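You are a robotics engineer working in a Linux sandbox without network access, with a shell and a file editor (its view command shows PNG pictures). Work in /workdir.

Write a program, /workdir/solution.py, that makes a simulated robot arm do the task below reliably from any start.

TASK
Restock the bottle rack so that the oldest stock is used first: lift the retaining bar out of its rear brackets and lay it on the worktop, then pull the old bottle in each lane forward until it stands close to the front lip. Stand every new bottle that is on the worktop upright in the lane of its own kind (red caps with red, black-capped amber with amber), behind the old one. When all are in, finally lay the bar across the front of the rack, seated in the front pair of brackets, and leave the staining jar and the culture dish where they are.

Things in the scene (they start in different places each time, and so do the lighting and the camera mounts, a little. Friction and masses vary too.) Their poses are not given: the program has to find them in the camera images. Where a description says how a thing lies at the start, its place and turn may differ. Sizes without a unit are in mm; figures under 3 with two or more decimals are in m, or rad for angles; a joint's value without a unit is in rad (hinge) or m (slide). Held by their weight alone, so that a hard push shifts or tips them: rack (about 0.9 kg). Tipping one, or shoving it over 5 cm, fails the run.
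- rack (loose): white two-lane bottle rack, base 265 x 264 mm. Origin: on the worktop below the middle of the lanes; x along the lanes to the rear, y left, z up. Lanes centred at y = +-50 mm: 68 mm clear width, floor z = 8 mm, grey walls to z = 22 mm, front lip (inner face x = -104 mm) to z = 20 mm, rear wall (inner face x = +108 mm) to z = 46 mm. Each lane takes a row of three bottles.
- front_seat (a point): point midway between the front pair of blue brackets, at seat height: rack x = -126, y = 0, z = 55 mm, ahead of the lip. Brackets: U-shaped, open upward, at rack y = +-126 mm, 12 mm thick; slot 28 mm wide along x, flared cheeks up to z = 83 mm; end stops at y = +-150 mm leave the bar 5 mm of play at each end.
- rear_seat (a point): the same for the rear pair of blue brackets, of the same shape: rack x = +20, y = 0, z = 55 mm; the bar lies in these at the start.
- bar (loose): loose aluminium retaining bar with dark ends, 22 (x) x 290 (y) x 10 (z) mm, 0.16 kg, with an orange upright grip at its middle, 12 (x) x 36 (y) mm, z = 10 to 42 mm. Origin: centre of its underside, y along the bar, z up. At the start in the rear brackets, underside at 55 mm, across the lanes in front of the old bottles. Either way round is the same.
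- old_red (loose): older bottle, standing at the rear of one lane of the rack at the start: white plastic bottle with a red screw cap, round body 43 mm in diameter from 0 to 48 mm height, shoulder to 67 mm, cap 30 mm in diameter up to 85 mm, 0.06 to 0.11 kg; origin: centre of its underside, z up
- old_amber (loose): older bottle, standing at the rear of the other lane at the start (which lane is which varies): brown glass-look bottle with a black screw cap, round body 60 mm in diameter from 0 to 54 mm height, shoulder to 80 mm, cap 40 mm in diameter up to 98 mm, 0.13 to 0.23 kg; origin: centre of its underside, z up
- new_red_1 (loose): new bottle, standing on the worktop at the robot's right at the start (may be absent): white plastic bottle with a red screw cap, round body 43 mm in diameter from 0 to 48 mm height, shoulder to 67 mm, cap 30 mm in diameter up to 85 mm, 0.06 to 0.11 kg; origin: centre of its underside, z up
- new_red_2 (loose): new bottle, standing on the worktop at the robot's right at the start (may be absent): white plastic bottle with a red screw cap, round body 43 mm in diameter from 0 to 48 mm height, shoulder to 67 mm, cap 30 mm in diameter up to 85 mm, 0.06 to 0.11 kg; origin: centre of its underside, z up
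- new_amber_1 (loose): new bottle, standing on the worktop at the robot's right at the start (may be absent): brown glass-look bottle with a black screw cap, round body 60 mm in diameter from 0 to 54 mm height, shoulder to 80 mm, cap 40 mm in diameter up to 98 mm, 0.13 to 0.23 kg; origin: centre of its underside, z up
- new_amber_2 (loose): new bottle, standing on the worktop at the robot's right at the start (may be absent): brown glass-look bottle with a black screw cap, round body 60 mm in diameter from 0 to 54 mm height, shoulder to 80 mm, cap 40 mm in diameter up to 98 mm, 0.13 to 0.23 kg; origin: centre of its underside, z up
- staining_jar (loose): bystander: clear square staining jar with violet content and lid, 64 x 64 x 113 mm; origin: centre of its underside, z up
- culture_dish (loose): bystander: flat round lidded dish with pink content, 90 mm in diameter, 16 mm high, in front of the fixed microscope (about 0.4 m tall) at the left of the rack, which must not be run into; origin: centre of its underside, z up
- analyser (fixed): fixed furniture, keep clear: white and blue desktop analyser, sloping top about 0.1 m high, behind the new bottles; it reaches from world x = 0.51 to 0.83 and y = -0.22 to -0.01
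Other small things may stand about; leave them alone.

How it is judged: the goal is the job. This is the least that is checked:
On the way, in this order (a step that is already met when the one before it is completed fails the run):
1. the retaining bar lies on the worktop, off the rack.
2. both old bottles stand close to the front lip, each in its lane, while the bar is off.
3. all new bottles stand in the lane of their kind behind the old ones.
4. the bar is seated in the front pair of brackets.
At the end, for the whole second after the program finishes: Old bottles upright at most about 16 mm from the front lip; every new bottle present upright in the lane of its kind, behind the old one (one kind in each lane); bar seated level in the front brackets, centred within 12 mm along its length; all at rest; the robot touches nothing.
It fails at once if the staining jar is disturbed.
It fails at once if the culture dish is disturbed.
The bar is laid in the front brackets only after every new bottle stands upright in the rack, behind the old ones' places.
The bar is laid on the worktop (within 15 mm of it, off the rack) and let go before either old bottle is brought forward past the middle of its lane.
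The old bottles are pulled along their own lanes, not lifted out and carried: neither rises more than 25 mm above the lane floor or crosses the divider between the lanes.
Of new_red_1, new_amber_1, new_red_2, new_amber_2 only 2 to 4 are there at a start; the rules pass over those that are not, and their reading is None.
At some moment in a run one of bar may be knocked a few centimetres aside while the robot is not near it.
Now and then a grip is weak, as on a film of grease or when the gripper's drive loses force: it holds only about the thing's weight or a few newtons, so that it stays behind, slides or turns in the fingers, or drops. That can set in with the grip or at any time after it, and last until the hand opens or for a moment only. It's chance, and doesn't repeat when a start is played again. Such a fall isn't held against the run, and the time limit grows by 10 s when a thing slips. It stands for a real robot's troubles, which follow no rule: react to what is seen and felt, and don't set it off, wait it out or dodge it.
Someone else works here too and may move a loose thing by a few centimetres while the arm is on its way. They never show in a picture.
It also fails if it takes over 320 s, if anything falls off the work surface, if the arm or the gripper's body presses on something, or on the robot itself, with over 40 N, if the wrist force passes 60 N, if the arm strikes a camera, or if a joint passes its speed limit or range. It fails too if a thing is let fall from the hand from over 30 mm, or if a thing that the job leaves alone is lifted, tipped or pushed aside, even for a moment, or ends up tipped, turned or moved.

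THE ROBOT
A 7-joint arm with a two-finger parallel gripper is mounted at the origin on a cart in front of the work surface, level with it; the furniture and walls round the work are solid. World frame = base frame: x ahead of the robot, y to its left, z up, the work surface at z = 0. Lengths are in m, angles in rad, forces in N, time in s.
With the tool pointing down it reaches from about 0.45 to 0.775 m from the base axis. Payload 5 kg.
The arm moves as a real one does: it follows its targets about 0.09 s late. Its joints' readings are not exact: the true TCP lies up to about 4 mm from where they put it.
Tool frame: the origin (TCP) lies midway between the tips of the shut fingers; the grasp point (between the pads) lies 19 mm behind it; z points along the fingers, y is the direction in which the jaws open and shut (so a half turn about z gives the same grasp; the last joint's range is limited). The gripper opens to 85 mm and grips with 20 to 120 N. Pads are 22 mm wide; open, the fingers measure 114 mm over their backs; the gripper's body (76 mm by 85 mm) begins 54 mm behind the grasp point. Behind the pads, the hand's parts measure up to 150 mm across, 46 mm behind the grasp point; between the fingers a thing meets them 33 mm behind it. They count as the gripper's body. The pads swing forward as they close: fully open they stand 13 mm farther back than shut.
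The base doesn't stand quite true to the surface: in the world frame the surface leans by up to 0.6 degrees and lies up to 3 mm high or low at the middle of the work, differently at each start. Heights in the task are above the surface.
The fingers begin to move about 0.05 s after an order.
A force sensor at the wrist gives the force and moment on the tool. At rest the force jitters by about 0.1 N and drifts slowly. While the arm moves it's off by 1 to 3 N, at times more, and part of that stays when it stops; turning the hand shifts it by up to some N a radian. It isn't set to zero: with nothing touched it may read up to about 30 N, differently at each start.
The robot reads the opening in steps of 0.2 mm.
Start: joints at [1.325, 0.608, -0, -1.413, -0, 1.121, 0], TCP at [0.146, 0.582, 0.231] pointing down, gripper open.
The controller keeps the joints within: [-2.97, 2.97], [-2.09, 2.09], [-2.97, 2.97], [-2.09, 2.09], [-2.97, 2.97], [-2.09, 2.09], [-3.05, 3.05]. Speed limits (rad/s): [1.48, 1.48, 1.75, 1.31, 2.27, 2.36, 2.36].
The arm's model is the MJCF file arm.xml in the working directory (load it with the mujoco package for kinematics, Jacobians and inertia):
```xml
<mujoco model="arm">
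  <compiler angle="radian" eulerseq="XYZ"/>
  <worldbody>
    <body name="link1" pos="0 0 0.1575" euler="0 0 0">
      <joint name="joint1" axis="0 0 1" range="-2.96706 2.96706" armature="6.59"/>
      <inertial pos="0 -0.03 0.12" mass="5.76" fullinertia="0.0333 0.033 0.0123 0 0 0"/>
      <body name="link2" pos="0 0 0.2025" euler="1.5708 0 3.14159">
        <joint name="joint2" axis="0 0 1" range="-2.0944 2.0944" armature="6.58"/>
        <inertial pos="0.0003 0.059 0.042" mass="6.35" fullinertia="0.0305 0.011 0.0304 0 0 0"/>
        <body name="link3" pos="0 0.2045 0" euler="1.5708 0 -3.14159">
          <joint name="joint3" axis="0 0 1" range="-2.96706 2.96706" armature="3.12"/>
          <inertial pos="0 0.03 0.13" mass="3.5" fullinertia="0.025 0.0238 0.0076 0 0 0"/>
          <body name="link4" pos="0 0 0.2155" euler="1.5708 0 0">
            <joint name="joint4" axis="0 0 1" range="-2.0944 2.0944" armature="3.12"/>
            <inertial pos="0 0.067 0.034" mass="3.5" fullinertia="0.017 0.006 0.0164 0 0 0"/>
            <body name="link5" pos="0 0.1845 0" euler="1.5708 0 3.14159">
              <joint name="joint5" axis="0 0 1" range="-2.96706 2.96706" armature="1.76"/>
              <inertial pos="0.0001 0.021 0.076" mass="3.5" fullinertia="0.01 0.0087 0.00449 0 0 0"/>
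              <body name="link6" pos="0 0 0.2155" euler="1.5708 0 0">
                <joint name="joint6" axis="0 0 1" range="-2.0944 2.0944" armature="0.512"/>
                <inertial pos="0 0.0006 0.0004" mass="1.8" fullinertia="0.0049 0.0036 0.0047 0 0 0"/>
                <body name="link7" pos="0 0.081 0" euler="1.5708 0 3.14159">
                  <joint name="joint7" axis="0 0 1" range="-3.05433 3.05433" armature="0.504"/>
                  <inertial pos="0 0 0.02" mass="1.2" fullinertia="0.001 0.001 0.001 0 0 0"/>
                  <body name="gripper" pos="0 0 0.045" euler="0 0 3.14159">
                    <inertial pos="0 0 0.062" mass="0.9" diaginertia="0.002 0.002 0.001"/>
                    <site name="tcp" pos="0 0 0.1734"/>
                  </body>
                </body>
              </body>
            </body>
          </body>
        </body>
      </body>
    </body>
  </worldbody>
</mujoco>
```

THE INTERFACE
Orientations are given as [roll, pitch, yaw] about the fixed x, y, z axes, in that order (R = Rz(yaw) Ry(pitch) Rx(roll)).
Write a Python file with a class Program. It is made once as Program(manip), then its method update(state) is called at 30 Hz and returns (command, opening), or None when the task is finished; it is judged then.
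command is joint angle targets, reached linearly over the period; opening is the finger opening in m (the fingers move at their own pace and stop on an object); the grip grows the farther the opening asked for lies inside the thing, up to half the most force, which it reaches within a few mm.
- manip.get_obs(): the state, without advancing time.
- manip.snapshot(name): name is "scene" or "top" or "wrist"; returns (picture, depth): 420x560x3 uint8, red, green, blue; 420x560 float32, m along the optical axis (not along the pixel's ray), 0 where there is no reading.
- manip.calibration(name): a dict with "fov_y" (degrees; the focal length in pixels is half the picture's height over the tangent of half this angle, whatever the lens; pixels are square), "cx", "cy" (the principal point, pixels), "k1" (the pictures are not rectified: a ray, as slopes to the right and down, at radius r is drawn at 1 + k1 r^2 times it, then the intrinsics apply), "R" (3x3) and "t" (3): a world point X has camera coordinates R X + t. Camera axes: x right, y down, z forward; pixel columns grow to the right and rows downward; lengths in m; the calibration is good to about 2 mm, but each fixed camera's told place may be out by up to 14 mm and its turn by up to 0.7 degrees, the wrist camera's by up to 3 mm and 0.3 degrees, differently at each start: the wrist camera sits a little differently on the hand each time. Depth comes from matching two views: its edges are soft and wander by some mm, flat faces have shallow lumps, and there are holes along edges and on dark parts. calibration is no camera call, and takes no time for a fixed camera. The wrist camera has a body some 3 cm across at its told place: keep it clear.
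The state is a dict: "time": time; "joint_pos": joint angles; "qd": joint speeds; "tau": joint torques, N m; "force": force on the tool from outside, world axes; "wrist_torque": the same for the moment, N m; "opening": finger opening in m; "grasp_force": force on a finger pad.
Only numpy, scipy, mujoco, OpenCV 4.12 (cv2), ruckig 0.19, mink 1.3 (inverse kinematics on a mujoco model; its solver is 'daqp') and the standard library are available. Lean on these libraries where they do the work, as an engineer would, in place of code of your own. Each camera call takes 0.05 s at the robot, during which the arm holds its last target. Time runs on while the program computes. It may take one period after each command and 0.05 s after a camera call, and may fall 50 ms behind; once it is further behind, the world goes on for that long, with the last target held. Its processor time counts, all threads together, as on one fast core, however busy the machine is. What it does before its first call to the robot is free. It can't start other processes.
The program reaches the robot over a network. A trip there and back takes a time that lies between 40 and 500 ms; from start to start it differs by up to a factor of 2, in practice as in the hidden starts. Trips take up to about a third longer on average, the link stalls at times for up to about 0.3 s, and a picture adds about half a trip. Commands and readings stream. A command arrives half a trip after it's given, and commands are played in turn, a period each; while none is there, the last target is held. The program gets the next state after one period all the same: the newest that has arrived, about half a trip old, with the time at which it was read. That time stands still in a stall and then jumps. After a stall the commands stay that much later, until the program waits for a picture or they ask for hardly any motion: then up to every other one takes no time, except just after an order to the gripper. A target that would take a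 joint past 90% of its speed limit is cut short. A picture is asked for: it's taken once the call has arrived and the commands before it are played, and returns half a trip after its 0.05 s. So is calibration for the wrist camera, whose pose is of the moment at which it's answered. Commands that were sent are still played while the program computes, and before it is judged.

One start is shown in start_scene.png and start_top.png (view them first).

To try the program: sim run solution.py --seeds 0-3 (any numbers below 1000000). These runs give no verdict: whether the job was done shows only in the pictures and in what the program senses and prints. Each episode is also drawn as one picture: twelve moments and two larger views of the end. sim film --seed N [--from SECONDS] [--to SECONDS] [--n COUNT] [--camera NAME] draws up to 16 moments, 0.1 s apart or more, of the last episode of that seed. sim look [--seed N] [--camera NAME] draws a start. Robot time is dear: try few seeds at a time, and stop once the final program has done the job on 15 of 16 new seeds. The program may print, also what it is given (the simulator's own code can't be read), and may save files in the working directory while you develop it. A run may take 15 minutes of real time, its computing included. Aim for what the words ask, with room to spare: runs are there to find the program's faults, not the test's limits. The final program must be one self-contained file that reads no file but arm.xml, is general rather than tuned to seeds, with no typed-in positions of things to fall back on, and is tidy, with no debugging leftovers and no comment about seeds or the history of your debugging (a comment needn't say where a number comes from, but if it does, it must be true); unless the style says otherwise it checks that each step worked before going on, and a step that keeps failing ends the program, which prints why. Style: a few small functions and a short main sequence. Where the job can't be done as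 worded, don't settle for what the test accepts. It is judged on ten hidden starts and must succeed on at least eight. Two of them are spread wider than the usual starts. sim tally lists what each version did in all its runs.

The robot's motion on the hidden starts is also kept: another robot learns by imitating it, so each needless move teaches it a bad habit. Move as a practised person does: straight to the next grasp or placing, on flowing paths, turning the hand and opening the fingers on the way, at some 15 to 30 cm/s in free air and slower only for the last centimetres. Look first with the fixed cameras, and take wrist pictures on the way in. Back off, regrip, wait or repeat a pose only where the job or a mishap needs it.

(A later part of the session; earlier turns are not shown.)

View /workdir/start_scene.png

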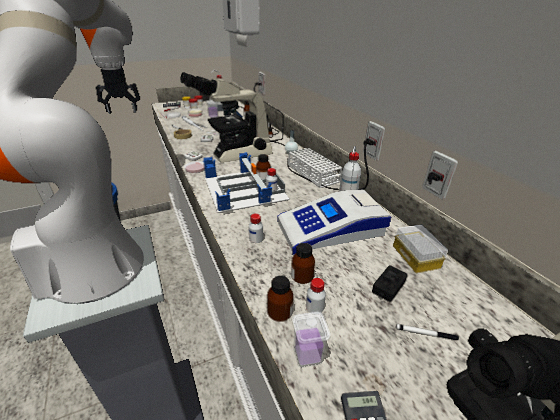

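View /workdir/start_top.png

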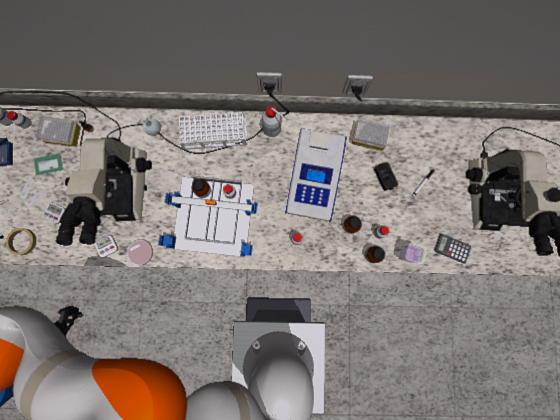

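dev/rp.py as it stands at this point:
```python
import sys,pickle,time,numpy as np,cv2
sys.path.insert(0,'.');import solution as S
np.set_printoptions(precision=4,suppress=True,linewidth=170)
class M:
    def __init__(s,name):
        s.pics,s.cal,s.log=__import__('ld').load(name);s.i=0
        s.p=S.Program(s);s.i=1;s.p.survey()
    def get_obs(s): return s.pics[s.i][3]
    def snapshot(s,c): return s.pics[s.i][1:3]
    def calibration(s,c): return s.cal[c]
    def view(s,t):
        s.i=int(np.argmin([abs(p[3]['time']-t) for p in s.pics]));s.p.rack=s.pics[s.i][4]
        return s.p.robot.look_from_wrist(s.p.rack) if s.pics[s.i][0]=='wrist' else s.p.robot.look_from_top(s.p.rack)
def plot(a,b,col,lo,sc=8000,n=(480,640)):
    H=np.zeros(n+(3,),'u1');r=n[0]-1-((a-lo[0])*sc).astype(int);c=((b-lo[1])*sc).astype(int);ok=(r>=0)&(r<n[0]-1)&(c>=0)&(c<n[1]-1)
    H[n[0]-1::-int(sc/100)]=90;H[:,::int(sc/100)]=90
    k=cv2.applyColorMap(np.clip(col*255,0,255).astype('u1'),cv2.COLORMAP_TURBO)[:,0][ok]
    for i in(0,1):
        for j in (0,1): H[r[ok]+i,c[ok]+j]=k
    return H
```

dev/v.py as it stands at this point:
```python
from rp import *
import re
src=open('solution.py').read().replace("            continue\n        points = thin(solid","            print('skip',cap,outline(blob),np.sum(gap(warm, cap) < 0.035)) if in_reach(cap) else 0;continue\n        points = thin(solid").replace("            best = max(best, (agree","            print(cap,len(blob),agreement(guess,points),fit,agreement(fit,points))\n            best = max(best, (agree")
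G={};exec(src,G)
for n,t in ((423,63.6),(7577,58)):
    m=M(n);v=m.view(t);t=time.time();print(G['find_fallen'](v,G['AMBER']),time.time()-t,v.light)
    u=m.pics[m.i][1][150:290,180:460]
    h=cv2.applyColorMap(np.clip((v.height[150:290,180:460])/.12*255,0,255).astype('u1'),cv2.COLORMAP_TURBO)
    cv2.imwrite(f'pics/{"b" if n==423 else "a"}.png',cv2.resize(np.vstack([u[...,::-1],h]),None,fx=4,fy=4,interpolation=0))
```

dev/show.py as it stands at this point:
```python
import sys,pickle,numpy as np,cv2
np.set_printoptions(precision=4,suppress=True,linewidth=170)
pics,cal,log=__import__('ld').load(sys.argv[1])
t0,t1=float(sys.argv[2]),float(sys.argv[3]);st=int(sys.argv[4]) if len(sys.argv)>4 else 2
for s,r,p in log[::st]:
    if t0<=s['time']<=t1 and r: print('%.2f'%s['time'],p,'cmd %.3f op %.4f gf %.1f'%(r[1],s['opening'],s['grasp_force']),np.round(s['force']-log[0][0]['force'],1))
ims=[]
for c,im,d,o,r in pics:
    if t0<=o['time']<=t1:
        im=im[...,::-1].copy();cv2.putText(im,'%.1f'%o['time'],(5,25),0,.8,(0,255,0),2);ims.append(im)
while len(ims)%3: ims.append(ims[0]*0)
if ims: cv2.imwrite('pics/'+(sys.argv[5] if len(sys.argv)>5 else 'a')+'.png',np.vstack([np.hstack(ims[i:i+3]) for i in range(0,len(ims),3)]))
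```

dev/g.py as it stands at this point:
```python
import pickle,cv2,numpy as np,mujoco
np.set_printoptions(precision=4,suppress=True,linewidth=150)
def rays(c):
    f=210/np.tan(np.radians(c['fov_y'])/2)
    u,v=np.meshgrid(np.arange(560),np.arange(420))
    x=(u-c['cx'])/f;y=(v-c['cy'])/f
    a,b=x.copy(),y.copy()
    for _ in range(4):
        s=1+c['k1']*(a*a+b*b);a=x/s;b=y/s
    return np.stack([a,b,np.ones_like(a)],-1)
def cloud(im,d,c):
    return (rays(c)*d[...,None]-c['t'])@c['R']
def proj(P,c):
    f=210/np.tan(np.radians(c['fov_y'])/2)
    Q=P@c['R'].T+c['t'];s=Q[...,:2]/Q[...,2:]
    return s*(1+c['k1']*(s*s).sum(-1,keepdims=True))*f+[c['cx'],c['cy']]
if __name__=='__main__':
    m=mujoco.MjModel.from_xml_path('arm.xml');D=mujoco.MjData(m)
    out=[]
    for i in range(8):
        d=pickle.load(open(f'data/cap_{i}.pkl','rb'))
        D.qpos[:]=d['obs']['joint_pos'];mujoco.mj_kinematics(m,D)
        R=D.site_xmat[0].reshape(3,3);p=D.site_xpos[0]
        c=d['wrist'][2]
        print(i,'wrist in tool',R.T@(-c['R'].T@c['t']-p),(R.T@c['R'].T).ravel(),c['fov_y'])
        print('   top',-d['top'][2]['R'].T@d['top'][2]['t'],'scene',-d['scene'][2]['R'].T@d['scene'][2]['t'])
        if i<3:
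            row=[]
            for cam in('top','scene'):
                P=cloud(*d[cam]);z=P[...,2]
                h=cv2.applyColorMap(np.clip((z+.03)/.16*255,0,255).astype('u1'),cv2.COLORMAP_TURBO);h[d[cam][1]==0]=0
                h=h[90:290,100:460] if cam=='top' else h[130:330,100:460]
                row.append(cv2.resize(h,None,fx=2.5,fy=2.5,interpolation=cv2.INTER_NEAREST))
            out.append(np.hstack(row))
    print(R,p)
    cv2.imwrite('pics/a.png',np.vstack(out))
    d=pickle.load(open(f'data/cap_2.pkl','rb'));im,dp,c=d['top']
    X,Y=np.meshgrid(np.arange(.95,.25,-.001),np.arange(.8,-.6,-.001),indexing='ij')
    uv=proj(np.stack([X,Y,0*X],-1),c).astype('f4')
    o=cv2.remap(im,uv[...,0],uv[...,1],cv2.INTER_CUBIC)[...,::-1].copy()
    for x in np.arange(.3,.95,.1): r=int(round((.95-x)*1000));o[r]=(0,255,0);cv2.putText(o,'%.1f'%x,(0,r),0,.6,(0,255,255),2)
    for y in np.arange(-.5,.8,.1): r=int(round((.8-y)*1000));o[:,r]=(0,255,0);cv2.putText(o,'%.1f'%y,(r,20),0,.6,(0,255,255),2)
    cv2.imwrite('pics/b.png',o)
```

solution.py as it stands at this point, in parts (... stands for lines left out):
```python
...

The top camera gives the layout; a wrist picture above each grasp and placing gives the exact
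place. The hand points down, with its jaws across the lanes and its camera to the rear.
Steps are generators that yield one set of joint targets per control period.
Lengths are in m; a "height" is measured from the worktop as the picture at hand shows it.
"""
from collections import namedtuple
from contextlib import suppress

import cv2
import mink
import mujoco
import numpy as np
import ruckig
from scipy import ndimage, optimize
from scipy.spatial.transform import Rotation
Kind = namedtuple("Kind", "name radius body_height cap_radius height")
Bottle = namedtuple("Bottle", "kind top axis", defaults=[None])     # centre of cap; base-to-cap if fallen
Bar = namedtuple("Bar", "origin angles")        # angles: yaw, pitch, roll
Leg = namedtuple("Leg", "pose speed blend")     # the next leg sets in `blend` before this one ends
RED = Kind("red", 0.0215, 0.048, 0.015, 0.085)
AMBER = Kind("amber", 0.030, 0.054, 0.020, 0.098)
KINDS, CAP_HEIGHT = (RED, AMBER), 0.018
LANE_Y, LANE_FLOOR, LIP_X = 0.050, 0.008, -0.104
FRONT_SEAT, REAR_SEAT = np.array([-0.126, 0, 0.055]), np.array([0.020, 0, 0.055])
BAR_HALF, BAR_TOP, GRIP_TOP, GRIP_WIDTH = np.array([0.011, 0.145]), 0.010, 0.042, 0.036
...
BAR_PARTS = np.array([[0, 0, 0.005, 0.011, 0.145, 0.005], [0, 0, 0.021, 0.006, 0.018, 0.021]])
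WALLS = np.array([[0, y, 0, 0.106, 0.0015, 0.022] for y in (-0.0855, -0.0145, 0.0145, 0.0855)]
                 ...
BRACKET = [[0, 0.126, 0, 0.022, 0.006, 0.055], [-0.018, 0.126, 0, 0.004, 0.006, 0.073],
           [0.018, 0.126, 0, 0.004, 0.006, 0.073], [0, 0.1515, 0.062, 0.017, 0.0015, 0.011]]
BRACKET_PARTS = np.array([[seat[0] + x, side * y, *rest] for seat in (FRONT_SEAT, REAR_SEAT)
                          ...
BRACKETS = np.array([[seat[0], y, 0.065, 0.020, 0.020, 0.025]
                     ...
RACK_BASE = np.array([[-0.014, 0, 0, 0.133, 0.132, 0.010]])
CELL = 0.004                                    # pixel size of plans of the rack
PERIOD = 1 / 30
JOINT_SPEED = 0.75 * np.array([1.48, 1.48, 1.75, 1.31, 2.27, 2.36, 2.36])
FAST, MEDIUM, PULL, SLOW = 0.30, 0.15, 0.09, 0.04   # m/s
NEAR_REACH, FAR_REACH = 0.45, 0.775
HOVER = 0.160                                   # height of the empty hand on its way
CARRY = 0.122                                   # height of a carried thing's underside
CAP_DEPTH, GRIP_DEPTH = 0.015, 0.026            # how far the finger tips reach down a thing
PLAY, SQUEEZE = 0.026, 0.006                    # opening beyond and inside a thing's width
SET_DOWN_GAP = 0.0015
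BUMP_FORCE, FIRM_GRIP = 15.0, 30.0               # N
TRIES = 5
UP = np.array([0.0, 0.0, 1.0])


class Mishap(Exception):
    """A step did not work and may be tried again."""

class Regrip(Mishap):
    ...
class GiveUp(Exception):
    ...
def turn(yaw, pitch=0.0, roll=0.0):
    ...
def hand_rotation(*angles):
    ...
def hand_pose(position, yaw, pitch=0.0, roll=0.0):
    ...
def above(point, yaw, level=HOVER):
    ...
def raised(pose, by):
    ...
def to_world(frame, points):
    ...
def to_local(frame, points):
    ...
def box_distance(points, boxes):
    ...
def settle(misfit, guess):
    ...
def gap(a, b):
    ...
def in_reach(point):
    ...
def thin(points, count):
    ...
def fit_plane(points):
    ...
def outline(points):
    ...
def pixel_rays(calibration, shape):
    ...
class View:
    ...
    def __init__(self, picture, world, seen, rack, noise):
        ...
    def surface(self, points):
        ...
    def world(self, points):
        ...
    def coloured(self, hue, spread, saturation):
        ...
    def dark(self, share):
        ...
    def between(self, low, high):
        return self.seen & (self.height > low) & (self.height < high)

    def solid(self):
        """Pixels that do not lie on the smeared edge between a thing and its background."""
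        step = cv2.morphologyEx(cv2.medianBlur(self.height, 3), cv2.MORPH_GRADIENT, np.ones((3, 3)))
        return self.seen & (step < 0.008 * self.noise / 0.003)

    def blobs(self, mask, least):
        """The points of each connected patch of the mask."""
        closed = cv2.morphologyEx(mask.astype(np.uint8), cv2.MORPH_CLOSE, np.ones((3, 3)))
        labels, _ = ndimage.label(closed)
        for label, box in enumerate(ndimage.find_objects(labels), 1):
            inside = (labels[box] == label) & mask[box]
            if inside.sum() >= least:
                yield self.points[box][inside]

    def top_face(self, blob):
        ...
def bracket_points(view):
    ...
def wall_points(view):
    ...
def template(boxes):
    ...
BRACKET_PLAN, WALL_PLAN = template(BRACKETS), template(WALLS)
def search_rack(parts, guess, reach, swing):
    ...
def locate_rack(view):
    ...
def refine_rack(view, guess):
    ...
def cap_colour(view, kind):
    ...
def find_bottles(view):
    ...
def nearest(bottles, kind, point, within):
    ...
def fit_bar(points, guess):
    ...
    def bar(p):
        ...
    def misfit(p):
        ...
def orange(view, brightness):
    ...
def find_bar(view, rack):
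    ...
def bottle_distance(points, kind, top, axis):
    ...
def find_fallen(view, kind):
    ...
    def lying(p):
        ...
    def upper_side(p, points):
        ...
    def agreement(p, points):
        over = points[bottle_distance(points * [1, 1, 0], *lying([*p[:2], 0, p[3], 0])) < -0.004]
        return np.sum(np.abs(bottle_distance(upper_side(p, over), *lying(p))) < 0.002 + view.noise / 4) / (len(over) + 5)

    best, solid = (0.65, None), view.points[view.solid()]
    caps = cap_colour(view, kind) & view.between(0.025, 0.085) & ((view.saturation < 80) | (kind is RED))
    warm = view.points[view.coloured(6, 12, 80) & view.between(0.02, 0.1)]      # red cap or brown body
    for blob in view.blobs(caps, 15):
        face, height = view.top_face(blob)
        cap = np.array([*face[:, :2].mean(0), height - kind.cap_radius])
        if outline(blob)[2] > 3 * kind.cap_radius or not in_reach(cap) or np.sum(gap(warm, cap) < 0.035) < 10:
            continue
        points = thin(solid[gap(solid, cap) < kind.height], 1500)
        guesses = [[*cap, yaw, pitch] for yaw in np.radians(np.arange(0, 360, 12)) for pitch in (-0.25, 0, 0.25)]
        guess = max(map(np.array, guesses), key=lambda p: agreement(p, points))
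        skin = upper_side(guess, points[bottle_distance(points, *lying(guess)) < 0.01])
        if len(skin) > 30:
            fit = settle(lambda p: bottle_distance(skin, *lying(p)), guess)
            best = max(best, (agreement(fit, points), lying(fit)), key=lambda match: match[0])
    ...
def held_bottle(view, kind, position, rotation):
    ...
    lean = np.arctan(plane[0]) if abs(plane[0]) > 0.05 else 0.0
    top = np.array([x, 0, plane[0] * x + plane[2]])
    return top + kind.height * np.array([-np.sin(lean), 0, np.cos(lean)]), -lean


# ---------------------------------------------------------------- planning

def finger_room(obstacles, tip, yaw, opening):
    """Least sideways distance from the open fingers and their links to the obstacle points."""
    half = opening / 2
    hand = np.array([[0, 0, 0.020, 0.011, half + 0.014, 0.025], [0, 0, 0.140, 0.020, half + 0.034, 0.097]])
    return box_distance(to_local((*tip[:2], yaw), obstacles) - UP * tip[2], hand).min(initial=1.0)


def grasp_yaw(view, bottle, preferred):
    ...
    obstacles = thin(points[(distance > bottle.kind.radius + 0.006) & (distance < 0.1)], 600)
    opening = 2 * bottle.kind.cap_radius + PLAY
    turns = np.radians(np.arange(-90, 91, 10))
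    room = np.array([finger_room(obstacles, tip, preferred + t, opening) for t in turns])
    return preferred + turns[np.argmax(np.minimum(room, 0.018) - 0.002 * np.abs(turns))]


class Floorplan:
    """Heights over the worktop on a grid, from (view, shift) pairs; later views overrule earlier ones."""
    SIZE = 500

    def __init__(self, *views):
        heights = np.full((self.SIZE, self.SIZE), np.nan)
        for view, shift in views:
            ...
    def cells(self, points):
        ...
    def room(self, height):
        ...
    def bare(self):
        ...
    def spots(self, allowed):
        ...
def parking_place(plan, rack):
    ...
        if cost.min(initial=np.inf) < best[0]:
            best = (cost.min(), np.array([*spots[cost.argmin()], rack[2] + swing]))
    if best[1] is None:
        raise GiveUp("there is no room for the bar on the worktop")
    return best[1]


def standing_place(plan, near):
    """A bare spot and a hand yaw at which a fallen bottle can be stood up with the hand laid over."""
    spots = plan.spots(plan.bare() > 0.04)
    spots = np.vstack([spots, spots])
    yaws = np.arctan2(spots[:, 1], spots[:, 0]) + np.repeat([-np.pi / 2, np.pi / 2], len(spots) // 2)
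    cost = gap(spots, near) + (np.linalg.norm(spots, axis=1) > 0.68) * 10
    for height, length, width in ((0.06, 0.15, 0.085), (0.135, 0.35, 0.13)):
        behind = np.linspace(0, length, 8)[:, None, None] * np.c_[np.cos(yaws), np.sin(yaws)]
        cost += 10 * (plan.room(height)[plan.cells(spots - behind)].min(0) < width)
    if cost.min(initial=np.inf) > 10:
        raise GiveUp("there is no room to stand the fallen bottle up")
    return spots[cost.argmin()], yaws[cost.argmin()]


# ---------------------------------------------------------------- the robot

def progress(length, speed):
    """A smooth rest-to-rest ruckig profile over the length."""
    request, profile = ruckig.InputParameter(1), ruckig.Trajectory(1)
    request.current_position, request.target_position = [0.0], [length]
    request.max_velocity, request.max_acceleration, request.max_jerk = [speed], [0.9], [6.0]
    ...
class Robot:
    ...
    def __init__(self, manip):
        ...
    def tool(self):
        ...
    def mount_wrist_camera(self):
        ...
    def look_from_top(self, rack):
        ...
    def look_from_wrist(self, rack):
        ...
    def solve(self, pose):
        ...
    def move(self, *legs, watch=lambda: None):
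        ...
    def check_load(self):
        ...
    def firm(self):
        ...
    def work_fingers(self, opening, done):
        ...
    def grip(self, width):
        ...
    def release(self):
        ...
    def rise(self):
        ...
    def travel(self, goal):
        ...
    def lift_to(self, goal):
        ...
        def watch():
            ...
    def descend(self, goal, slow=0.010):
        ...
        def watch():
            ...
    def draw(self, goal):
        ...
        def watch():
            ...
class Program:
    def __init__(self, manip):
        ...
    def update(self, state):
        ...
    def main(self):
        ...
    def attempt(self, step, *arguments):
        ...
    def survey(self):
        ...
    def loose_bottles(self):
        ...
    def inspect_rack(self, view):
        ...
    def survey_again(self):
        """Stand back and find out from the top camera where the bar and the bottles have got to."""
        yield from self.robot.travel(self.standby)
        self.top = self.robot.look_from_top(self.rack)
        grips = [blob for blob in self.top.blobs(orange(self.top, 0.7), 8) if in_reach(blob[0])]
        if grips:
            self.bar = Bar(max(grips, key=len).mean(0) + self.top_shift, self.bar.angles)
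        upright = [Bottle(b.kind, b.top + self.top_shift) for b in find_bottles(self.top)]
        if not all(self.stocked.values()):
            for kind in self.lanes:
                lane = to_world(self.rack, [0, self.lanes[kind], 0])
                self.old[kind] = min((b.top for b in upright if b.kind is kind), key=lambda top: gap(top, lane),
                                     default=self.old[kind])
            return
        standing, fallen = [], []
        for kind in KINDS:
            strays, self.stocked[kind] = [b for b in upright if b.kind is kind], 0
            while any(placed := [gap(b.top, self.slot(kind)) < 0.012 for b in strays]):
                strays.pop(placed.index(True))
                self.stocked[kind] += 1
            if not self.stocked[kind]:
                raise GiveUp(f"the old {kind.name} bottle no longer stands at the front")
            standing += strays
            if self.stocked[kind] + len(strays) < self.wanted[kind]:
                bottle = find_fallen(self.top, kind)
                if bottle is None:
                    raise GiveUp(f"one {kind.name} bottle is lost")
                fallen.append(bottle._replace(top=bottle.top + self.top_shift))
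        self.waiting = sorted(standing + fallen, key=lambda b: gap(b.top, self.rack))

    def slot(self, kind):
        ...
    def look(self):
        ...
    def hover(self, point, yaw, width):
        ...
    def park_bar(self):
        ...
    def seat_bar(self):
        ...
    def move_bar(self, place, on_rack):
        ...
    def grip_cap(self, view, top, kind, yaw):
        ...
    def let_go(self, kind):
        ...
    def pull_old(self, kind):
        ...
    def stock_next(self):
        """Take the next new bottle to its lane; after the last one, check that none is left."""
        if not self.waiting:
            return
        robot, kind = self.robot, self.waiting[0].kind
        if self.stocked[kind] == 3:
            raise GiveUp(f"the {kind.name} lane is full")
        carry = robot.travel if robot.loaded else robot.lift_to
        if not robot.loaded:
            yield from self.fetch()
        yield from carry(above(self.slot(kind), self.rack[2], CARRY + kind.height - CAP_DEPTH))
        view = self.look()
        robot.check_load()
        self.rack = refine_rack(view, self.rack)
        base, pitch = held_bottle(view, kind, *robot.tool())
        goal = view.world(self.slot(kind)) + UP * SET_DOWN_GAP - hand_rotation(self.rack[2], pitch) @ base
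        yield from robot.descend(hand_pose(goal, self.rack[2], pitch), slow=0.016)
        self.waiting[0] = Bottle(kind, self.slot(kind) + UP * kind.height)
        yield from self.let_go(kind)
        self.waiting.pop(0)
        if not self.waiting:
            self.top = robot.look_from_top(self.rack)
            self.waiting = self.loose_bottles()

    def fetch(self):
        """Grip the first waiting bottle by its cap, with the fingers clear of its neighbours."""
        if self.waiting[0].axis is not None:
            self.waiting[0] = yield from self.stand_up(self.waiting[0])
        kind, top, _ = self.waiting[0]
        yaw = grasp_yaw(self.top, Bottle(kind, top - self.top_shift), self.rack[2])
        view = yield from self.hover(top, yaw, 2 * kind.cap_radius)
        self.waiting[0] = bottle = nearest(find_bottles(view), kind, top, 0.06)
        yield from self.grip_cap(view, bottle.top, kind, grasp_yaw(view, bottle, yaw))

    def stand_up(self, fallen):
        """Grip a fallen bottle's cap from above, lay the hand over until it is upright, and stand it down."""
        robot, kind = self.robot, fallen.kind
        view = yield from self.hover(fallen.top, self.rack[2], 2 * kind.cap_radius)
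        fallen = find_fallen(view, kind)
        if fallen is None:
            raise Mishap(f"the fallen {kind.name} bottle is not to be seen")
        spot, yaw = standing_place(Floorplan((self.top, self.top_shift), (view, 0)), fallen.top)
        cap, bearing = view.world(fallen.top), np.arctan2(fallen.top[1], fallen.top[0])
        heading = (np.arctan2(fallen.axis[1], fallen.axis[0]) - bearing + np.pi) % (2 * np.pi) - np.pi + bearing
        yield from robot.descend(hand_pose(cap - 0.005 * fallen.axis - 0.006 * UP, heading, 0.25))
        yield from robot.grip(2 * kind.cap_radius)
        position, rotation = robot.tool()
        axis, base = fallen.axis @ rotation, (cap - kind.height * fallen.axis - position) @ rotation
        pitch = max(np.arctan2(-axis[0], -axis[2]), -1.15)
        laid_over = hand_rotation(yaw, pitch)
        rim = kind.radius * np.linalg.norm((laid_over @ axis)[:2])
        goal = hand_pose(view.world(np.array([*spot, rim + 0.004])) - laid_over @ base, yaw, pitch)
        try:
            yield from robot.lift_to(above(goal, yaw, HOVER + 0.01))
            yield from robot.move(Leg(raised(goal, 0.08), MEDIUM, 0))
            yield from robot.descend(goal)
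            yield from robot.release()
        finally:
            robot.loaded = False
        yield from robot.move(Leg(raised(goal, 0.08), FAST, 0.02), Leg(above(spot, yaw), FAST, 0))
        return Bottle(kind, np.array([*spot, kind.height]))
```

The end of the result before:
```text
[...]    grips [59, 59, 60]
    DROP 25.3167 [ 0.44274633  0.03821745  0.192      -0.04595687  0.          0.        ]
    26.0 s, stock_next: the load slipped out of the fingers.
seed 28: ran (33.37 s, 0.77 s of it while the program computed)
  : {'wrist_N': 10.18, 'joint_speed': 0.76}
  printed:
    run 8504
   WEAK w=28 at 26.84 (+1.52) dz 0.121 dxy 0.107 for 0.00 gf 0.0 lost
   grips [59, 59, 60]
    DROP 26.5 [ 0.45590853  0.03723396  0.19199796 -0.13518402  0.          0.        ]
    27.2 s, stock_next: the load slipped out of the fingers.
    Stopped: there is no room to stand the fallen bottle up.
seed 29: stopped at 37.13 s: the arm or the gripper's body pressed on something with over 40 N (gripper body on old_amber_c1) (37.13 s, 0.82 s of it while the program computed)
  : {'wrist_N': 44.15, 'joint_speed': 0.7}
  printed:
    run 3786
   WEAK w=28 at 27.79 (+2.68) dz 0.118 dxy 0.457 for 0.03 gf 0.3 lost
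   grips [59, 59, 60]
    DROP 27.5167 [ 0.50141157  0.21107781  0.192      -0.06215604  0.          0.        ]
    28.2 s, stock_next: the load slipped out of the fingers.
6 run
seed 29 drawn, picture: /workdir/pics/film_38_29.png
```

```bash
cd /workdir; cat > dev/last.py <<'E'
import sys,cv2,numpy as np,ld
rows=[]
for n in sys.argv[1:]:
    pics,_,log=ld.load(n)
    t=[p for p in pics if p[0]=='top'][-1];w=[p for p in pics if p[0]=='wrist'][-1]
    a=cv2.resize(t[1][140:280,150:400],None,fx=3,fy=3,interpolation=cv2.INTER_CUBIC)
    im=np.hstack([a,w[1]])[...,::-1].copy();cv2.putText(im,'%s %.1f %.1f'%(n,t[3]['time'],w[3]['time']),(5,25),0,.8,(0,255,0),2);rows.append(im)
    print(n,log[-1][2].round(3))
if len(rows)%2: rows.append(rows[0]*0)
cv2.imwrite('pics/a.png',cv2.resize(np.vstack([np.hstack(rows[i:i+2]) for i in range(0,len(rows),2)]),None,fx=.76,fy=.76,interpolation=cv2.INTER_AREA))
E
python dev/last.py 30944 24251 12240 29676 8504 3786; sim film --seed 27 --from 25.3 --to 26.8 --n 12 --camera scene
```

View /workdir/pics/a.png

```text
30944 [0.434 0.032 0.16  0.009 0.    0.   ]
24251 [0.429 0.126 0.036 1.781 0.25  0.   ]
12240 [0.354 0.031 0.022 0.8   0.25  0.   ]
29676 [ 0.612 -0.005  0.034 -0.174  0.25   0.   ]
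8504 [ 0.438 -0.084  0.16  -0.135  0.     0.   ]
3786 [0.512 0.242 0.029 2.976 0.25  0.   ]
picture: /workdir/pics/part_1_27.png
```

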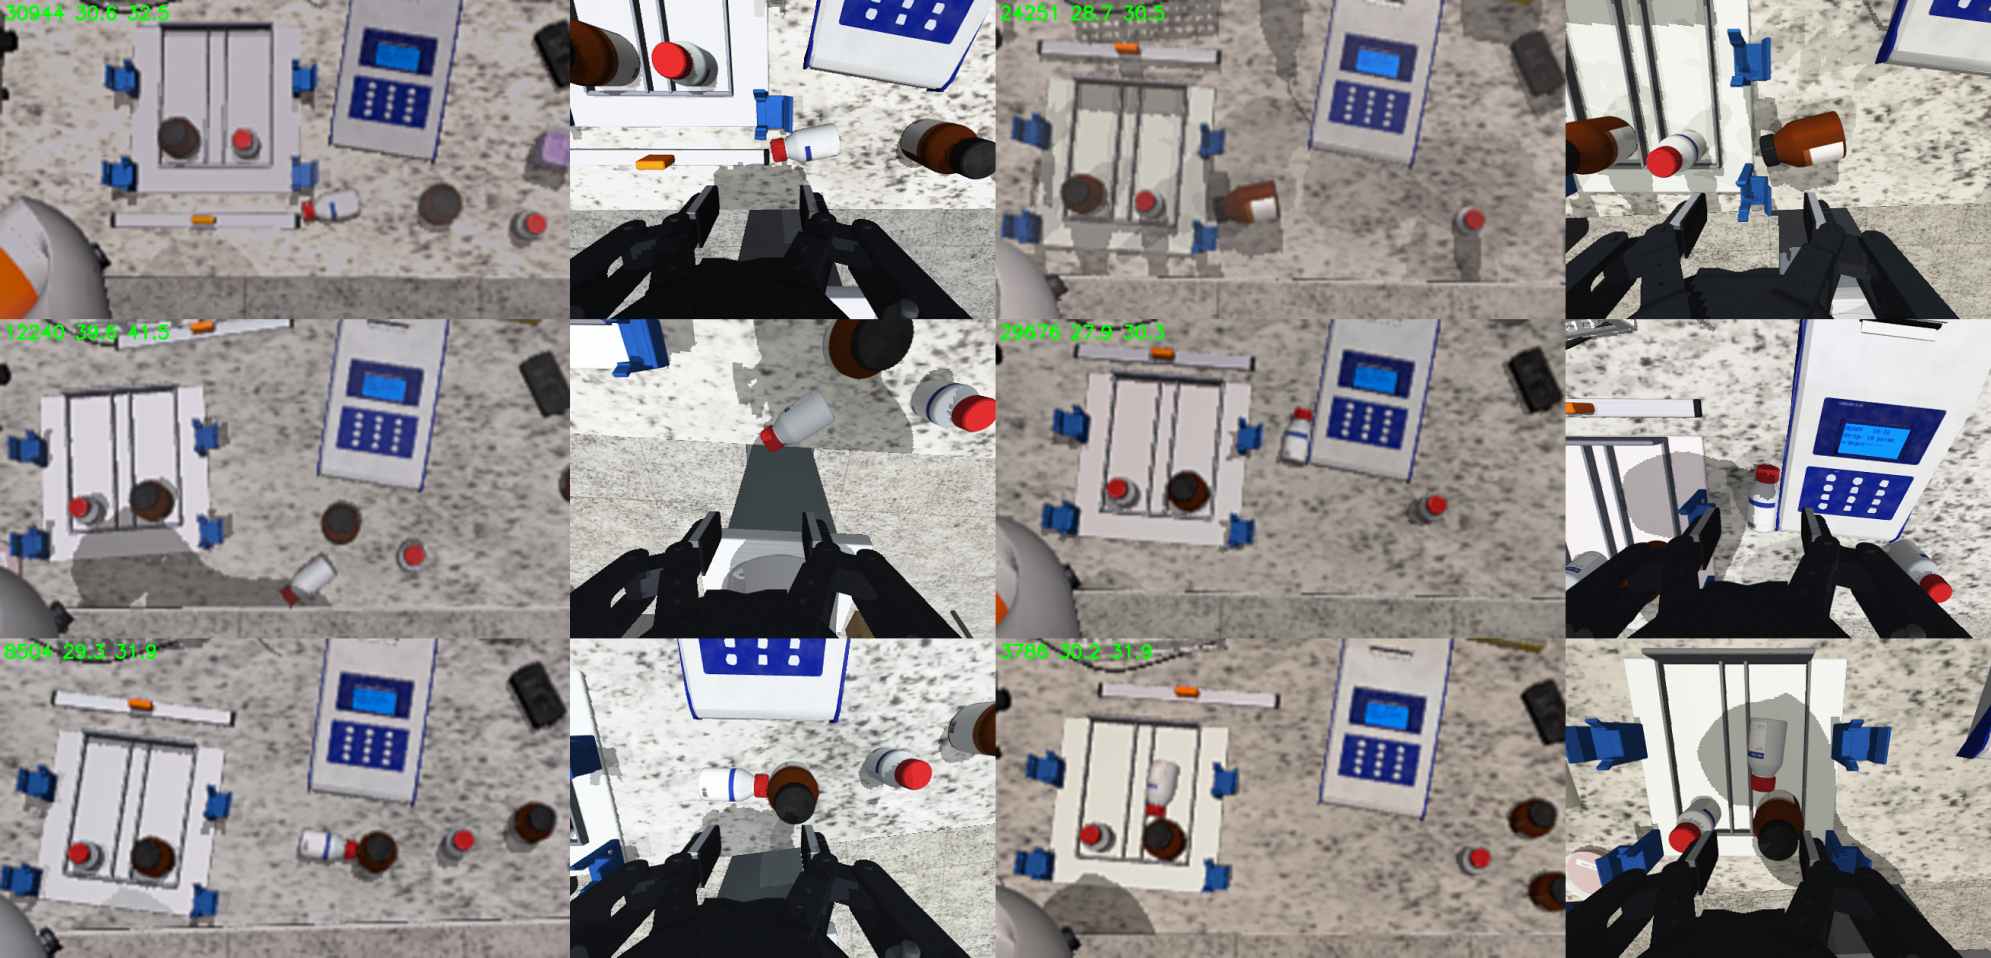

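```bash
cd /workdir; python - <<'E'
s=open('solution.py').read()
def rep(a,b):
    global s
    assert s.count(a)==1,a
    s=s.replace(a,b)
def between(a,b,new):
    global s
    i=s.index(a);j=s.index(b,i) if b else len(s)
    s=s[:i]+new+s[j:]
between("def finger_room","class Floorplan",'''def hand_room(obstacles, pose, width):
    """Least distance from the obstacle points to the hand, opened for a thing of this width."""
    half = (width + PLAY) / 2
    hand = np.array([[0, 0, -0.022, 0.011, half + 0.014, 0.022],        # fingers
                     [0, 0, -0.070, 0.020, half + 0.034, 0.027],        # their links
                     [0, 0, -0.120, 0.038, 0.043, 0.047],               # body
                     [0.075, 0.013, -0.143, 0.020, 0.020, 0.020],       # camera
                     [0, 0, -0.270, 0.070, 0.070, 0.100]])              # wrist
    return box_distance((obstacles - pose[:3]) @ hand_rotation(*pose[3:]), hand).min(initial=1.0)


def can_reach(pose):
    """Whether the elbow can bridge the distance from the shoulder to the wrist."""
    return 0.42 < np.linalg.norm(pose[:3] - 0.30 * hand_rotation(*pose[3:])[:, 2] - 0.36 * UP) < 0.80


def grasp_yaw(obstacles, bottle, preferred):
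    """The yaw nearest the preferred one at which the fingers clear the bottle's neighbours."""
    kind, tip = bottle.kind, bottle.top - UP * CAP_DEPTH
    distance = gap(obstacles, tip)
    near = thin(obstacles[(distance > kind.radius + 0.006) & (distance < 0.1) & (obstacles[:, 2] < 0.14)], 600)
    swings = np.radians(np.arange(-90, 91, 10))
    room = np.array([hand_room(near, hand_pose(tip, preferred + swing), 2 * kind.cap_radius) for swing in swings])
    return preferred + swings[np.argmax(np.minimum(room, 0.018) - 0.002 * np.abs(swings))]


def fallen_grasp(obstacles, fallen):
    """A free pose and width for gripping a fallen bottle, if possible with the hand leaning over its cap."""
    kind, top, axis = fallen
    bearing = np.arctan2(top[1], top[0])
    heading = (np.arctan2(axis[1], axis[0]) - bearing + np.pi) % (2 * np.pi) - np.pi + bearing
    holds = (kind.height - kind.body_height / 2, 2 * kind.radius), (0.003, 2 * kind.cap_radius)
    for lean, (below_top, width), depth in product((LEAN, 0, 0.3, -0.3), holds, (0.012, 0.007)):
        pose = hand_pose(top - below_top * axis + depth * hand_rotation(heading, lean)[:, 2], heading, lean)
        if can_reach(pose) and hand_room(obstacles, pose, width) > 0.001:
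            return pose, width
    raise GiveUp(f"the fallen {kind.name} bottle lies where the fingers cannot get at it")


''')
between("def standing_place","# ---------------------------------------------------------------- the robot",'''def open_place(plan, obstacles, fallen):
    """The nearest bare spot, and a yaw, at which the hand can lean both ways."""
    spots = thin(plan.spots(plan.bare() > 0.03), 150)
    for spot, side in product(sorted(spots, key=lambda spot: gap(spot, fallen.top)), (-1, 1)):
        for swing in (1.57, 1.2, 1.9):
            poses = [hand_pose([*spot, 0.015], np.arctan2(spot[1], spot[0]) + side * swing, lean) for lean in (LEAN, -LEAN)]
            if all(can_reach(pose) and hand_room(obstacles, pose, 2 * fallen.kind.radius) > 0.015 for pose in poses):
                return spot, poses[0][3]
    raise GiveUp("there is no room to stand the fallen bottle up")


''')
between("    def fetch(self)",None,'''    def fetch(self):
        """Grip the first waiting bottle by its cap, with the fingers clear of its neighbours."""
        for _ in range(TRIES):
            if self.waiting[0].axis is not None:
                self.waiting[0] = yield from self.stand_up(self.waiting[0])
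        kind, top, _ = self.waiting[0]
        yaw = grasp_yaw(self.top.things(0.06) + self.top_shift, self.waiting[0], self.rack[2])
        view = yield from self.hover(top, yaw, 2 * kind.cap_radius)
        self.waiting[0] = bottle = nearest(find_bottles(view), kind, top, 0.06)
        yield from self.grip_cap(view, bottle.top, kind, grasp_yaw(view.things(0.06), bottle, yaw))

    def stand_up(self, fallen):
        """Take a fallen bottle to an open place. If the hand can lean over it for the grip, it leans the other
        way there and stands the bottle up; if not, it lays the bottle down there for a second go."""
        robot, kind = self.robot, fallen.kind
        view = yield from self.hover(fallen.top - kind.height / 2 * fallen.axis, self.rack[2], 2 * kind.radius)
        fallen = find_fallen(view, kind)
        if fallen is None:
            raise Mishap(f"the fallen {kind.name} bottle is not to be seen")
        near, far = (thin(points[bottle_distance(points, *fallen) > margin], 3000) for points, margin in
                     ((view.things(0.012), 0.005), (self.top.things(0.02) + self.top_shift, 0.015)))
        grasp, width = fallen_grasp(np.vstack([near, far[far[:, 2] > 0.065]]), fallen)
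        spot, yaw = open_place(Floorplan((self.top, self.top_shift), (view, 0)), far, fallen)
        upright = grasp[4] == LEAN
        axis, middle = (UP, kind.height / 2) if upright else (turn(yaw)[:, 0], kind.radius)
        pitch = grasp[4] + np.arcsin(fallen.axis[2]) - np.pi / 2 * upright
        held = (fallen.top - kind.height / 2 * fallen.axis - grasp[:3]) @ hand_rotation(*grasp[3:])
        centre = np.array([*spot, middle + 0.004])
        goal = hand_pose(view.world(centre) - hand_rotation(yaw, pitch) @ held, yaw, pitch)
        robot.opening = width + PLAY
        yield from robot.descend(hand_pose(view.world(grasp[:3]), *grasp[3:]))
        yield from robot.grip(width)
        try:
            yield from robot.lift_to(above(goal, yaw))
            yield from robot.descend(goal)
            yield from robot.release()
        finally:
            robot.loaded = False
        yield from robot.travel(above(spot, yaw))
        return Bottle(kind, centre + kind.height / 2 * axis, None if upright else axis)
''')
rep("    def blobs(self",'''    def things(self, height):
        """Points on everything that is higher than this."""
        return self.points[self.solid() & (self.height > height)]

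    def blobs(self''')
rep("from contextlib import suppress\n","from contextlib import suppress\nfrom itertools import product\n")
rep("SET_DOWN_GAP = 0.0015\n","SET_DOWN_GAP = 0.0015\nLEAN = np.pi / 4                                # of the hand, either way, to stand a bottle up\n")
rep("""        self.waiting = sorted(standing + fallen, key=lambda b: gap(b.top, self.rack))
""","""        # A fallen bottle comes last, when there is most room for it, unless it lies in the rack.
        self.waiting = sorted(strays, key=lambda b: gap(b.top, self.rack) + (
            b.axis is not None and gap(b.top, self.rack) > 0.15))
""")
rep("""        standing, fallen = [], []
        for kind in KINDS:
            strays, self.stocked[kind] = [b for b in upright if b.kind is kind], 0
            while any(placed := [gap(b.top, self.slot(kind)) < 0.012 for b in strays]):
                strays.pop(placed.index(True))
""","""        strays = []
        for kind in KINDS:
            standing, self.stocked[kind] = [b for b in upright if b.kind is kind], 0
            while any(placed := [gap(b.top, self.slot(kind)) < 0.012 for b in standing]):
                standing.pop(placed.index(True))
""")
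rep("""            standing += strays
            if self.stocked[kind] + len(strays) <""","""            strays += standing
            if self.stocked[kind] + len(standing) <""")
rep("fallen.append(bottle._rep","strays.append(bottle._rep")
rep("""        if not self.waiting:
            self.top = robot.look_from_top(self.rack)
            self.waiting = self.loose_bottles()
""","""        if all(b.axis is not None for b in self.waiting):
            self.top = robot.look_from_top(self.rack)
            self.waiting = self.waiting or self.loose_bottles()
""")
open('solution.py','w').write(s)
E
cat > dev/v.py <<'E'
from rp import *
for n in (30944,24251,12240,29676,8504,3786):
    m=M(n);p=m.p;p.inspect_rack(m.view(m.pics[2][3]['time']))
    p.top=m.view([q for q in m.pics if q[0]=='top'][-1][3]['time']);v=m.view(99)
    k=S.AMBER if n==24251 else S.RED
    t=time.time();f=S.find_fallen(v,k);print(n,f[1:],time.time()-t)
    near, far = (S.thin(points[S.bottle_distance(points, *f) > margin], 3000) for points, margin in ((v.things(0.012), 0.005), (p.top.things(0.02) + p.top_shift, 0.015)))
    try: print('   ',S.fallen_grasp(np.vstack([near, far[far[:, 2] > 0.065]]), f))
    except S.GiveUp as e: print(e)
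    try: print('   ',S.open_place(S.Floorplan((p.top,p.top_shift),(v,0)),far,f),time.time()-t,len(far))
    except S.GiveUp as e: print(e)
E
python dev/v.py
```

```text
30944 (array([0.4271, 0.0278, 0.0207]), array([-0.1929,  0.9812, -0.007 ])) 0.06234335899353027
    (array([ 0.4389, -0.032 ,  0.0141,  1.7649,  0.    ,  0.    ]), 0.043)
    (array([ 0.522, -0.502]), np.float64(-2.335869396356035)) 1.688415765762329 3087
24251 (array([0.4279, 0.1307, 0.0265]), array([-0.2091,  0.9773, -0.0337])) 0.18544888496398926
    (array([0.4428, 0.0613, 0.0169, 1.7816, 0.    , 0.    ]), 0.06)
    (array([ 0.526, -0.286]), np.float64(-1.6980137445970536)) 1.365455150604248 3094
12240 (array([0.356 , 0.0335, 0.0298]), array([0.465 , 0.4788, 0.7447])) 0.07500076293945312
the fallen red bottle lies where the fingers cannot get at it
    (array([ 0.43 , -0.254]), np.float64(-2.4335514763921506)) 1.0251514911651611 3087
29676 (array([ 0.6167, -0.0057,  0.0204]), array([ 0.9847, -0.1731, -0.0179])) 0.07537293434143066
the fallen red bottle lies where the fingers cannot get at it
    (array([ 0.454, -0.33 ]), np.float64(-2.528534300568663)) 1.8830530643463135 3024
8504 (array([ 0.4369, -0.0817,  0.0207]), array([-0.1765, -0.9842, -0.0135])) 0.07763075828552246
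    (array([ 0.4477, -0.0217,  0.0095, -1.7482,  0.    ,  0.    ]), 0.043)
    (array([ 0.514, -0.53 ]), np.float64(-2.3707226341863032)) 2.0760152339935303 3075
3786 (array([0.5071, 0.2426, 0.0288]), array([-0.9863,  0.1647, -0.0077])) 0.1063530445098877
the fallen red bottle lies where the fingers cannot get at it
    (array([ 0.45 , -0.018]), np.float64(-1.93997868712329)) 0.9767866134643555 3005
```

```bash
cd /workdir; python - <<'E'
s=open('solution.py').read()
def rep(a,b):
    global s
    assert s.count(a)==1,a
    s=s.replace(a,b)
rep("[0, 0, -0.022, 0.011, half + 0.014, 0.022]","[0, 0, -0.024, 0.011, half + 0.014, 0.021]")
rep("width) > 0.001:","width) > 0:")
rep("thin(points[bottle_distance(points, *fallen) > margin], 3000)","thin(points[bottle_distance(points, *fallen) > margin], 2000)")
open('solution.py','w').write(s)
E
python dev/v.py | tail -3; cat > dev/v2_.py <<'E'
from rp import *
src=open('solution.py').read().replace("            best = max(best, (agree","            print(cap,len(blob),guess,agreement(guess,points),fit,agreement(fit,points))\n            best = max(best, (agree")
G={};exec(src,G)
m=M(12240);v=m.view(41.5);print(G['find_fallen'](v,G['RED']),v.plane,m.p.robot.tool())
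h=cv2.applyColorMap(np.clip((v.height)/.12*255,0,255).astype('u1'),cv2.COLORMAP_TURBO);h[~v.solid()]=0
cv2.imwrite('pics/b.png',h)
E
python dev/v2_.py; python dev/show.py 12240 31 36.2 5 a | cut -c1-120; python dev/show.py 12240 26 45 9999 a
```

View /workdir/pics/a.png

```text
3786 (array([0.5071, 0.2426, 0.0288]), array([-0.9863,  0.1647, -0.0077])) 0.13733792304992676
    (array([0.5673, 0.2326, 0.0222, 2.9762, 0.    , 0.    ]), 0.043)
    (array([ 0.45 , -0.018]), np.float64(-1.93997868712329)) 0.9796531200408936 3005
[0.3456 0.0313 0.0189] 498 [ 0.3456  0.0313  0.0189  0.2094 -0.25  ] 0.8571428571428571 [ 0.3518  0.0292  0.0231  0.8001 -0.84  ] 0.7142857142857143
Bottle(kind=Kind(name='red', radius=0.0215, body_height=0.048, cap_radius=0.015, height=0.085), top=array([0.356 , 0.0335, 0.0298]), axis=array([0.465 , 0.4788, 0.7447])) [-0.0095 -0.0013  0.0038] (array([0.337 , 0.0338, 0.16  ]), array([[ 0.9714,  0.0634, -0.2288],
       [ 0.0617, -0.998 , -0.0146],
       [-0.2293,  0.    , -0.9734]]))
31.18 [0.3374 0.0385 0.16   0.0649 0.0002 0.    ] cmd 0.056 op 0.0560 gf 0.0 [-0.3 -0.3 -0.4]
31.37 [0.3375 0.0384 0.16   0.1222 0.0067 0.    ] cmd 0.056 op 0.0560 gf 0.0 [-0.4 -0.2 -0.4]
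31.53 [0.3377 0.0382 0.16   0.2435 0.0204 0.    ] cmd 0.056 op 0.0560 gf 0.0 [-0.9 -0.6 -0.2]
31.69 [0.3379 0.0379 0.16   0.3677 0.0345 0.    ] cmd 0.056 op 0.0560 gf 0.0 [ 0.   0.1 -0.3]
31.85 [0.3381 0.0377 0.16   0.4919 0.0485 0.    ] cmd 0.056 op 0.0560 gf 0.0 [0.6 0.6 0.4]
32.03 [0.3383 0.0375 0.16   0.6161 0.0626 0.    ] cmd 0.056 op 0.0560 gf 0.0 [ 0.3  0.8 -0.4]
32.20 [0.3385 0.0372 0.16   0.7403 0.0767 0.    ] cmd 0.056 op 0.0560 gf 0.0 [-0.6  0.7 -1.3]
32.36 [0.3387 0.037  0.16   0.8645 0.0907 0.    ] cmd 0.056 op 0.0560 gf 0.0 [ 0.1 -0.2 -0.8]
32.52 [0.3389 0.0367 0.16   0.9887 0.1048 0.    ] cmd 0.056 op 0.0560 gf 0.0 [-1.  -0.3 -0.8]
32.69 [0.3391 0.0365 0.16   1.1129 0.1189 0.    ] cmd 0.056 op 0.0560 gf 0.0 [-0.3  0.  -0.2]
32.86 [0.3393 0.0362 0.16   1.2372 0.1329 0.    ] cmd 0.056 op 0.0560 gf 0.0 [-0.3 -0.4 -0.1]
33.03 [0.3395 0.036  0.16   1.3614 0.147  0.    ] cmd 0.056 op 0.0560 gf 0.0 [ 1.4 -1.7  1.1]
33.19 [0.3397 0.0358 0.16   1.4856 0.1611 0.    ] cmd 0.056 op 0.0560 gf 0.0 [-0.7 -0.2  0.1]
33.35 [0.3399 0.0355 0.16   1.6098 0.1752 0.    ] cmd 0.056 op 0.0560 gf 0.0 [ 0.6 -0.5  0.5]
33.52 [0.3401 0.0353 0.16   1.734  0.1892 0.    ] cmd 0.056 op 0.0560 gf 0.0 [-1.2 -0.5  1.2]
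33.68 [0.3403 0.035  0.16   1.8582 0.2033 0.    ] cmd 0.056 op 0.0560 gf 0.0 [0.4 1.2 1.6]
33.86 [0.3405 0.0348 0.16   1.9824 0.2174 0.    ] cmd 0.056 op 0.0560 gf 0.0 [-0.5 -1.   1.4]
34.02 [0.3407 0.0346 0.16   2.1066 0.2314 0.    ] cmd 0.056 op 0.0560 gf 0.0 [-0.3  1.9 -1.9]
34.20 [0.3409 0.0343 0.16   2.2251 0.2448 0.    ] cmd 0.056 op 0.0560 gf 0.0 [-0.2  1.4 -0.5]
34.36 [0.341  0.0342 0.1539 2.2701 0.2499 0.    ] cmd 0.056 op 0.0560 gf 0.0 [-0.5 -0.3 -0.9]
34.52 [0.341  0.0342 0.1252 2.2706 0.25   0.    ] cmd 0.056 op 0.0560 gf 0.0 [ 0.7 -2.  -0.5]
34.68 [0.341  0.0342 0.079  2.2706 0.25   0.    ] cmd 0.056 op 0.0560 gf 0.0 [-0.7 -0.   0.9]
34.86 [0.341  0.0342 0.0404 2.2706 0.25   0.    ] cmd 0.056 op 0.0560 gf 0.0 [ 0.1 -1.3  2.3]
35.02 [0.341  0.0342 0.0252 2.2706 0.25   0.    ] cmd 0.056 op 0.0560 gf 0.0 [ 0.2 -1.  -1.6]
35.19 [0.341  0.0342 0.0189 2.2706 0.25   0.    ] cmd 0.056 op 0.0560 gf 0.0 [ 0.3 -0.8 -1.1]
35.36 [0.341  0.0342 0.0147 2.2706 0.25   0.    ] cmd 0.056 op 0.0560 gf 0.0 [ 0.3  0.2 -0.4]
35.52 [0.341  0.0342 0.0147 2.2706 0.25   0.    ] cmd 0.024 op 0.0560 gf 0.0 [ 0.2 -0.4  0.7]
35.69 [0.341  0.0342 0.0147 2.2706 0.25   0.    ] cmd 0.024 op 0.0466 gf 0.0 [ 0.7 -0.5  0.3]
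35.86 [0.341  0.0342 0.0148 2.2706 0.25   0.    ] cmd 0.056 op 0.0254 gf 58.8 [0.4 0.  0.9]
36.01 [0.341  0.0342 0.0148 2.2706 0.25   0.    ] cmd 0.056 op 0.0253 gf 56.8 [ 0.2 -0.4  0.6]
36.18 [0.341  0.0342 0.0158 2.2706 0.25   0.    ] cmd 0.056 op 0.0437 gf 0.0 [ 0.4 -0.3  0.4]
```

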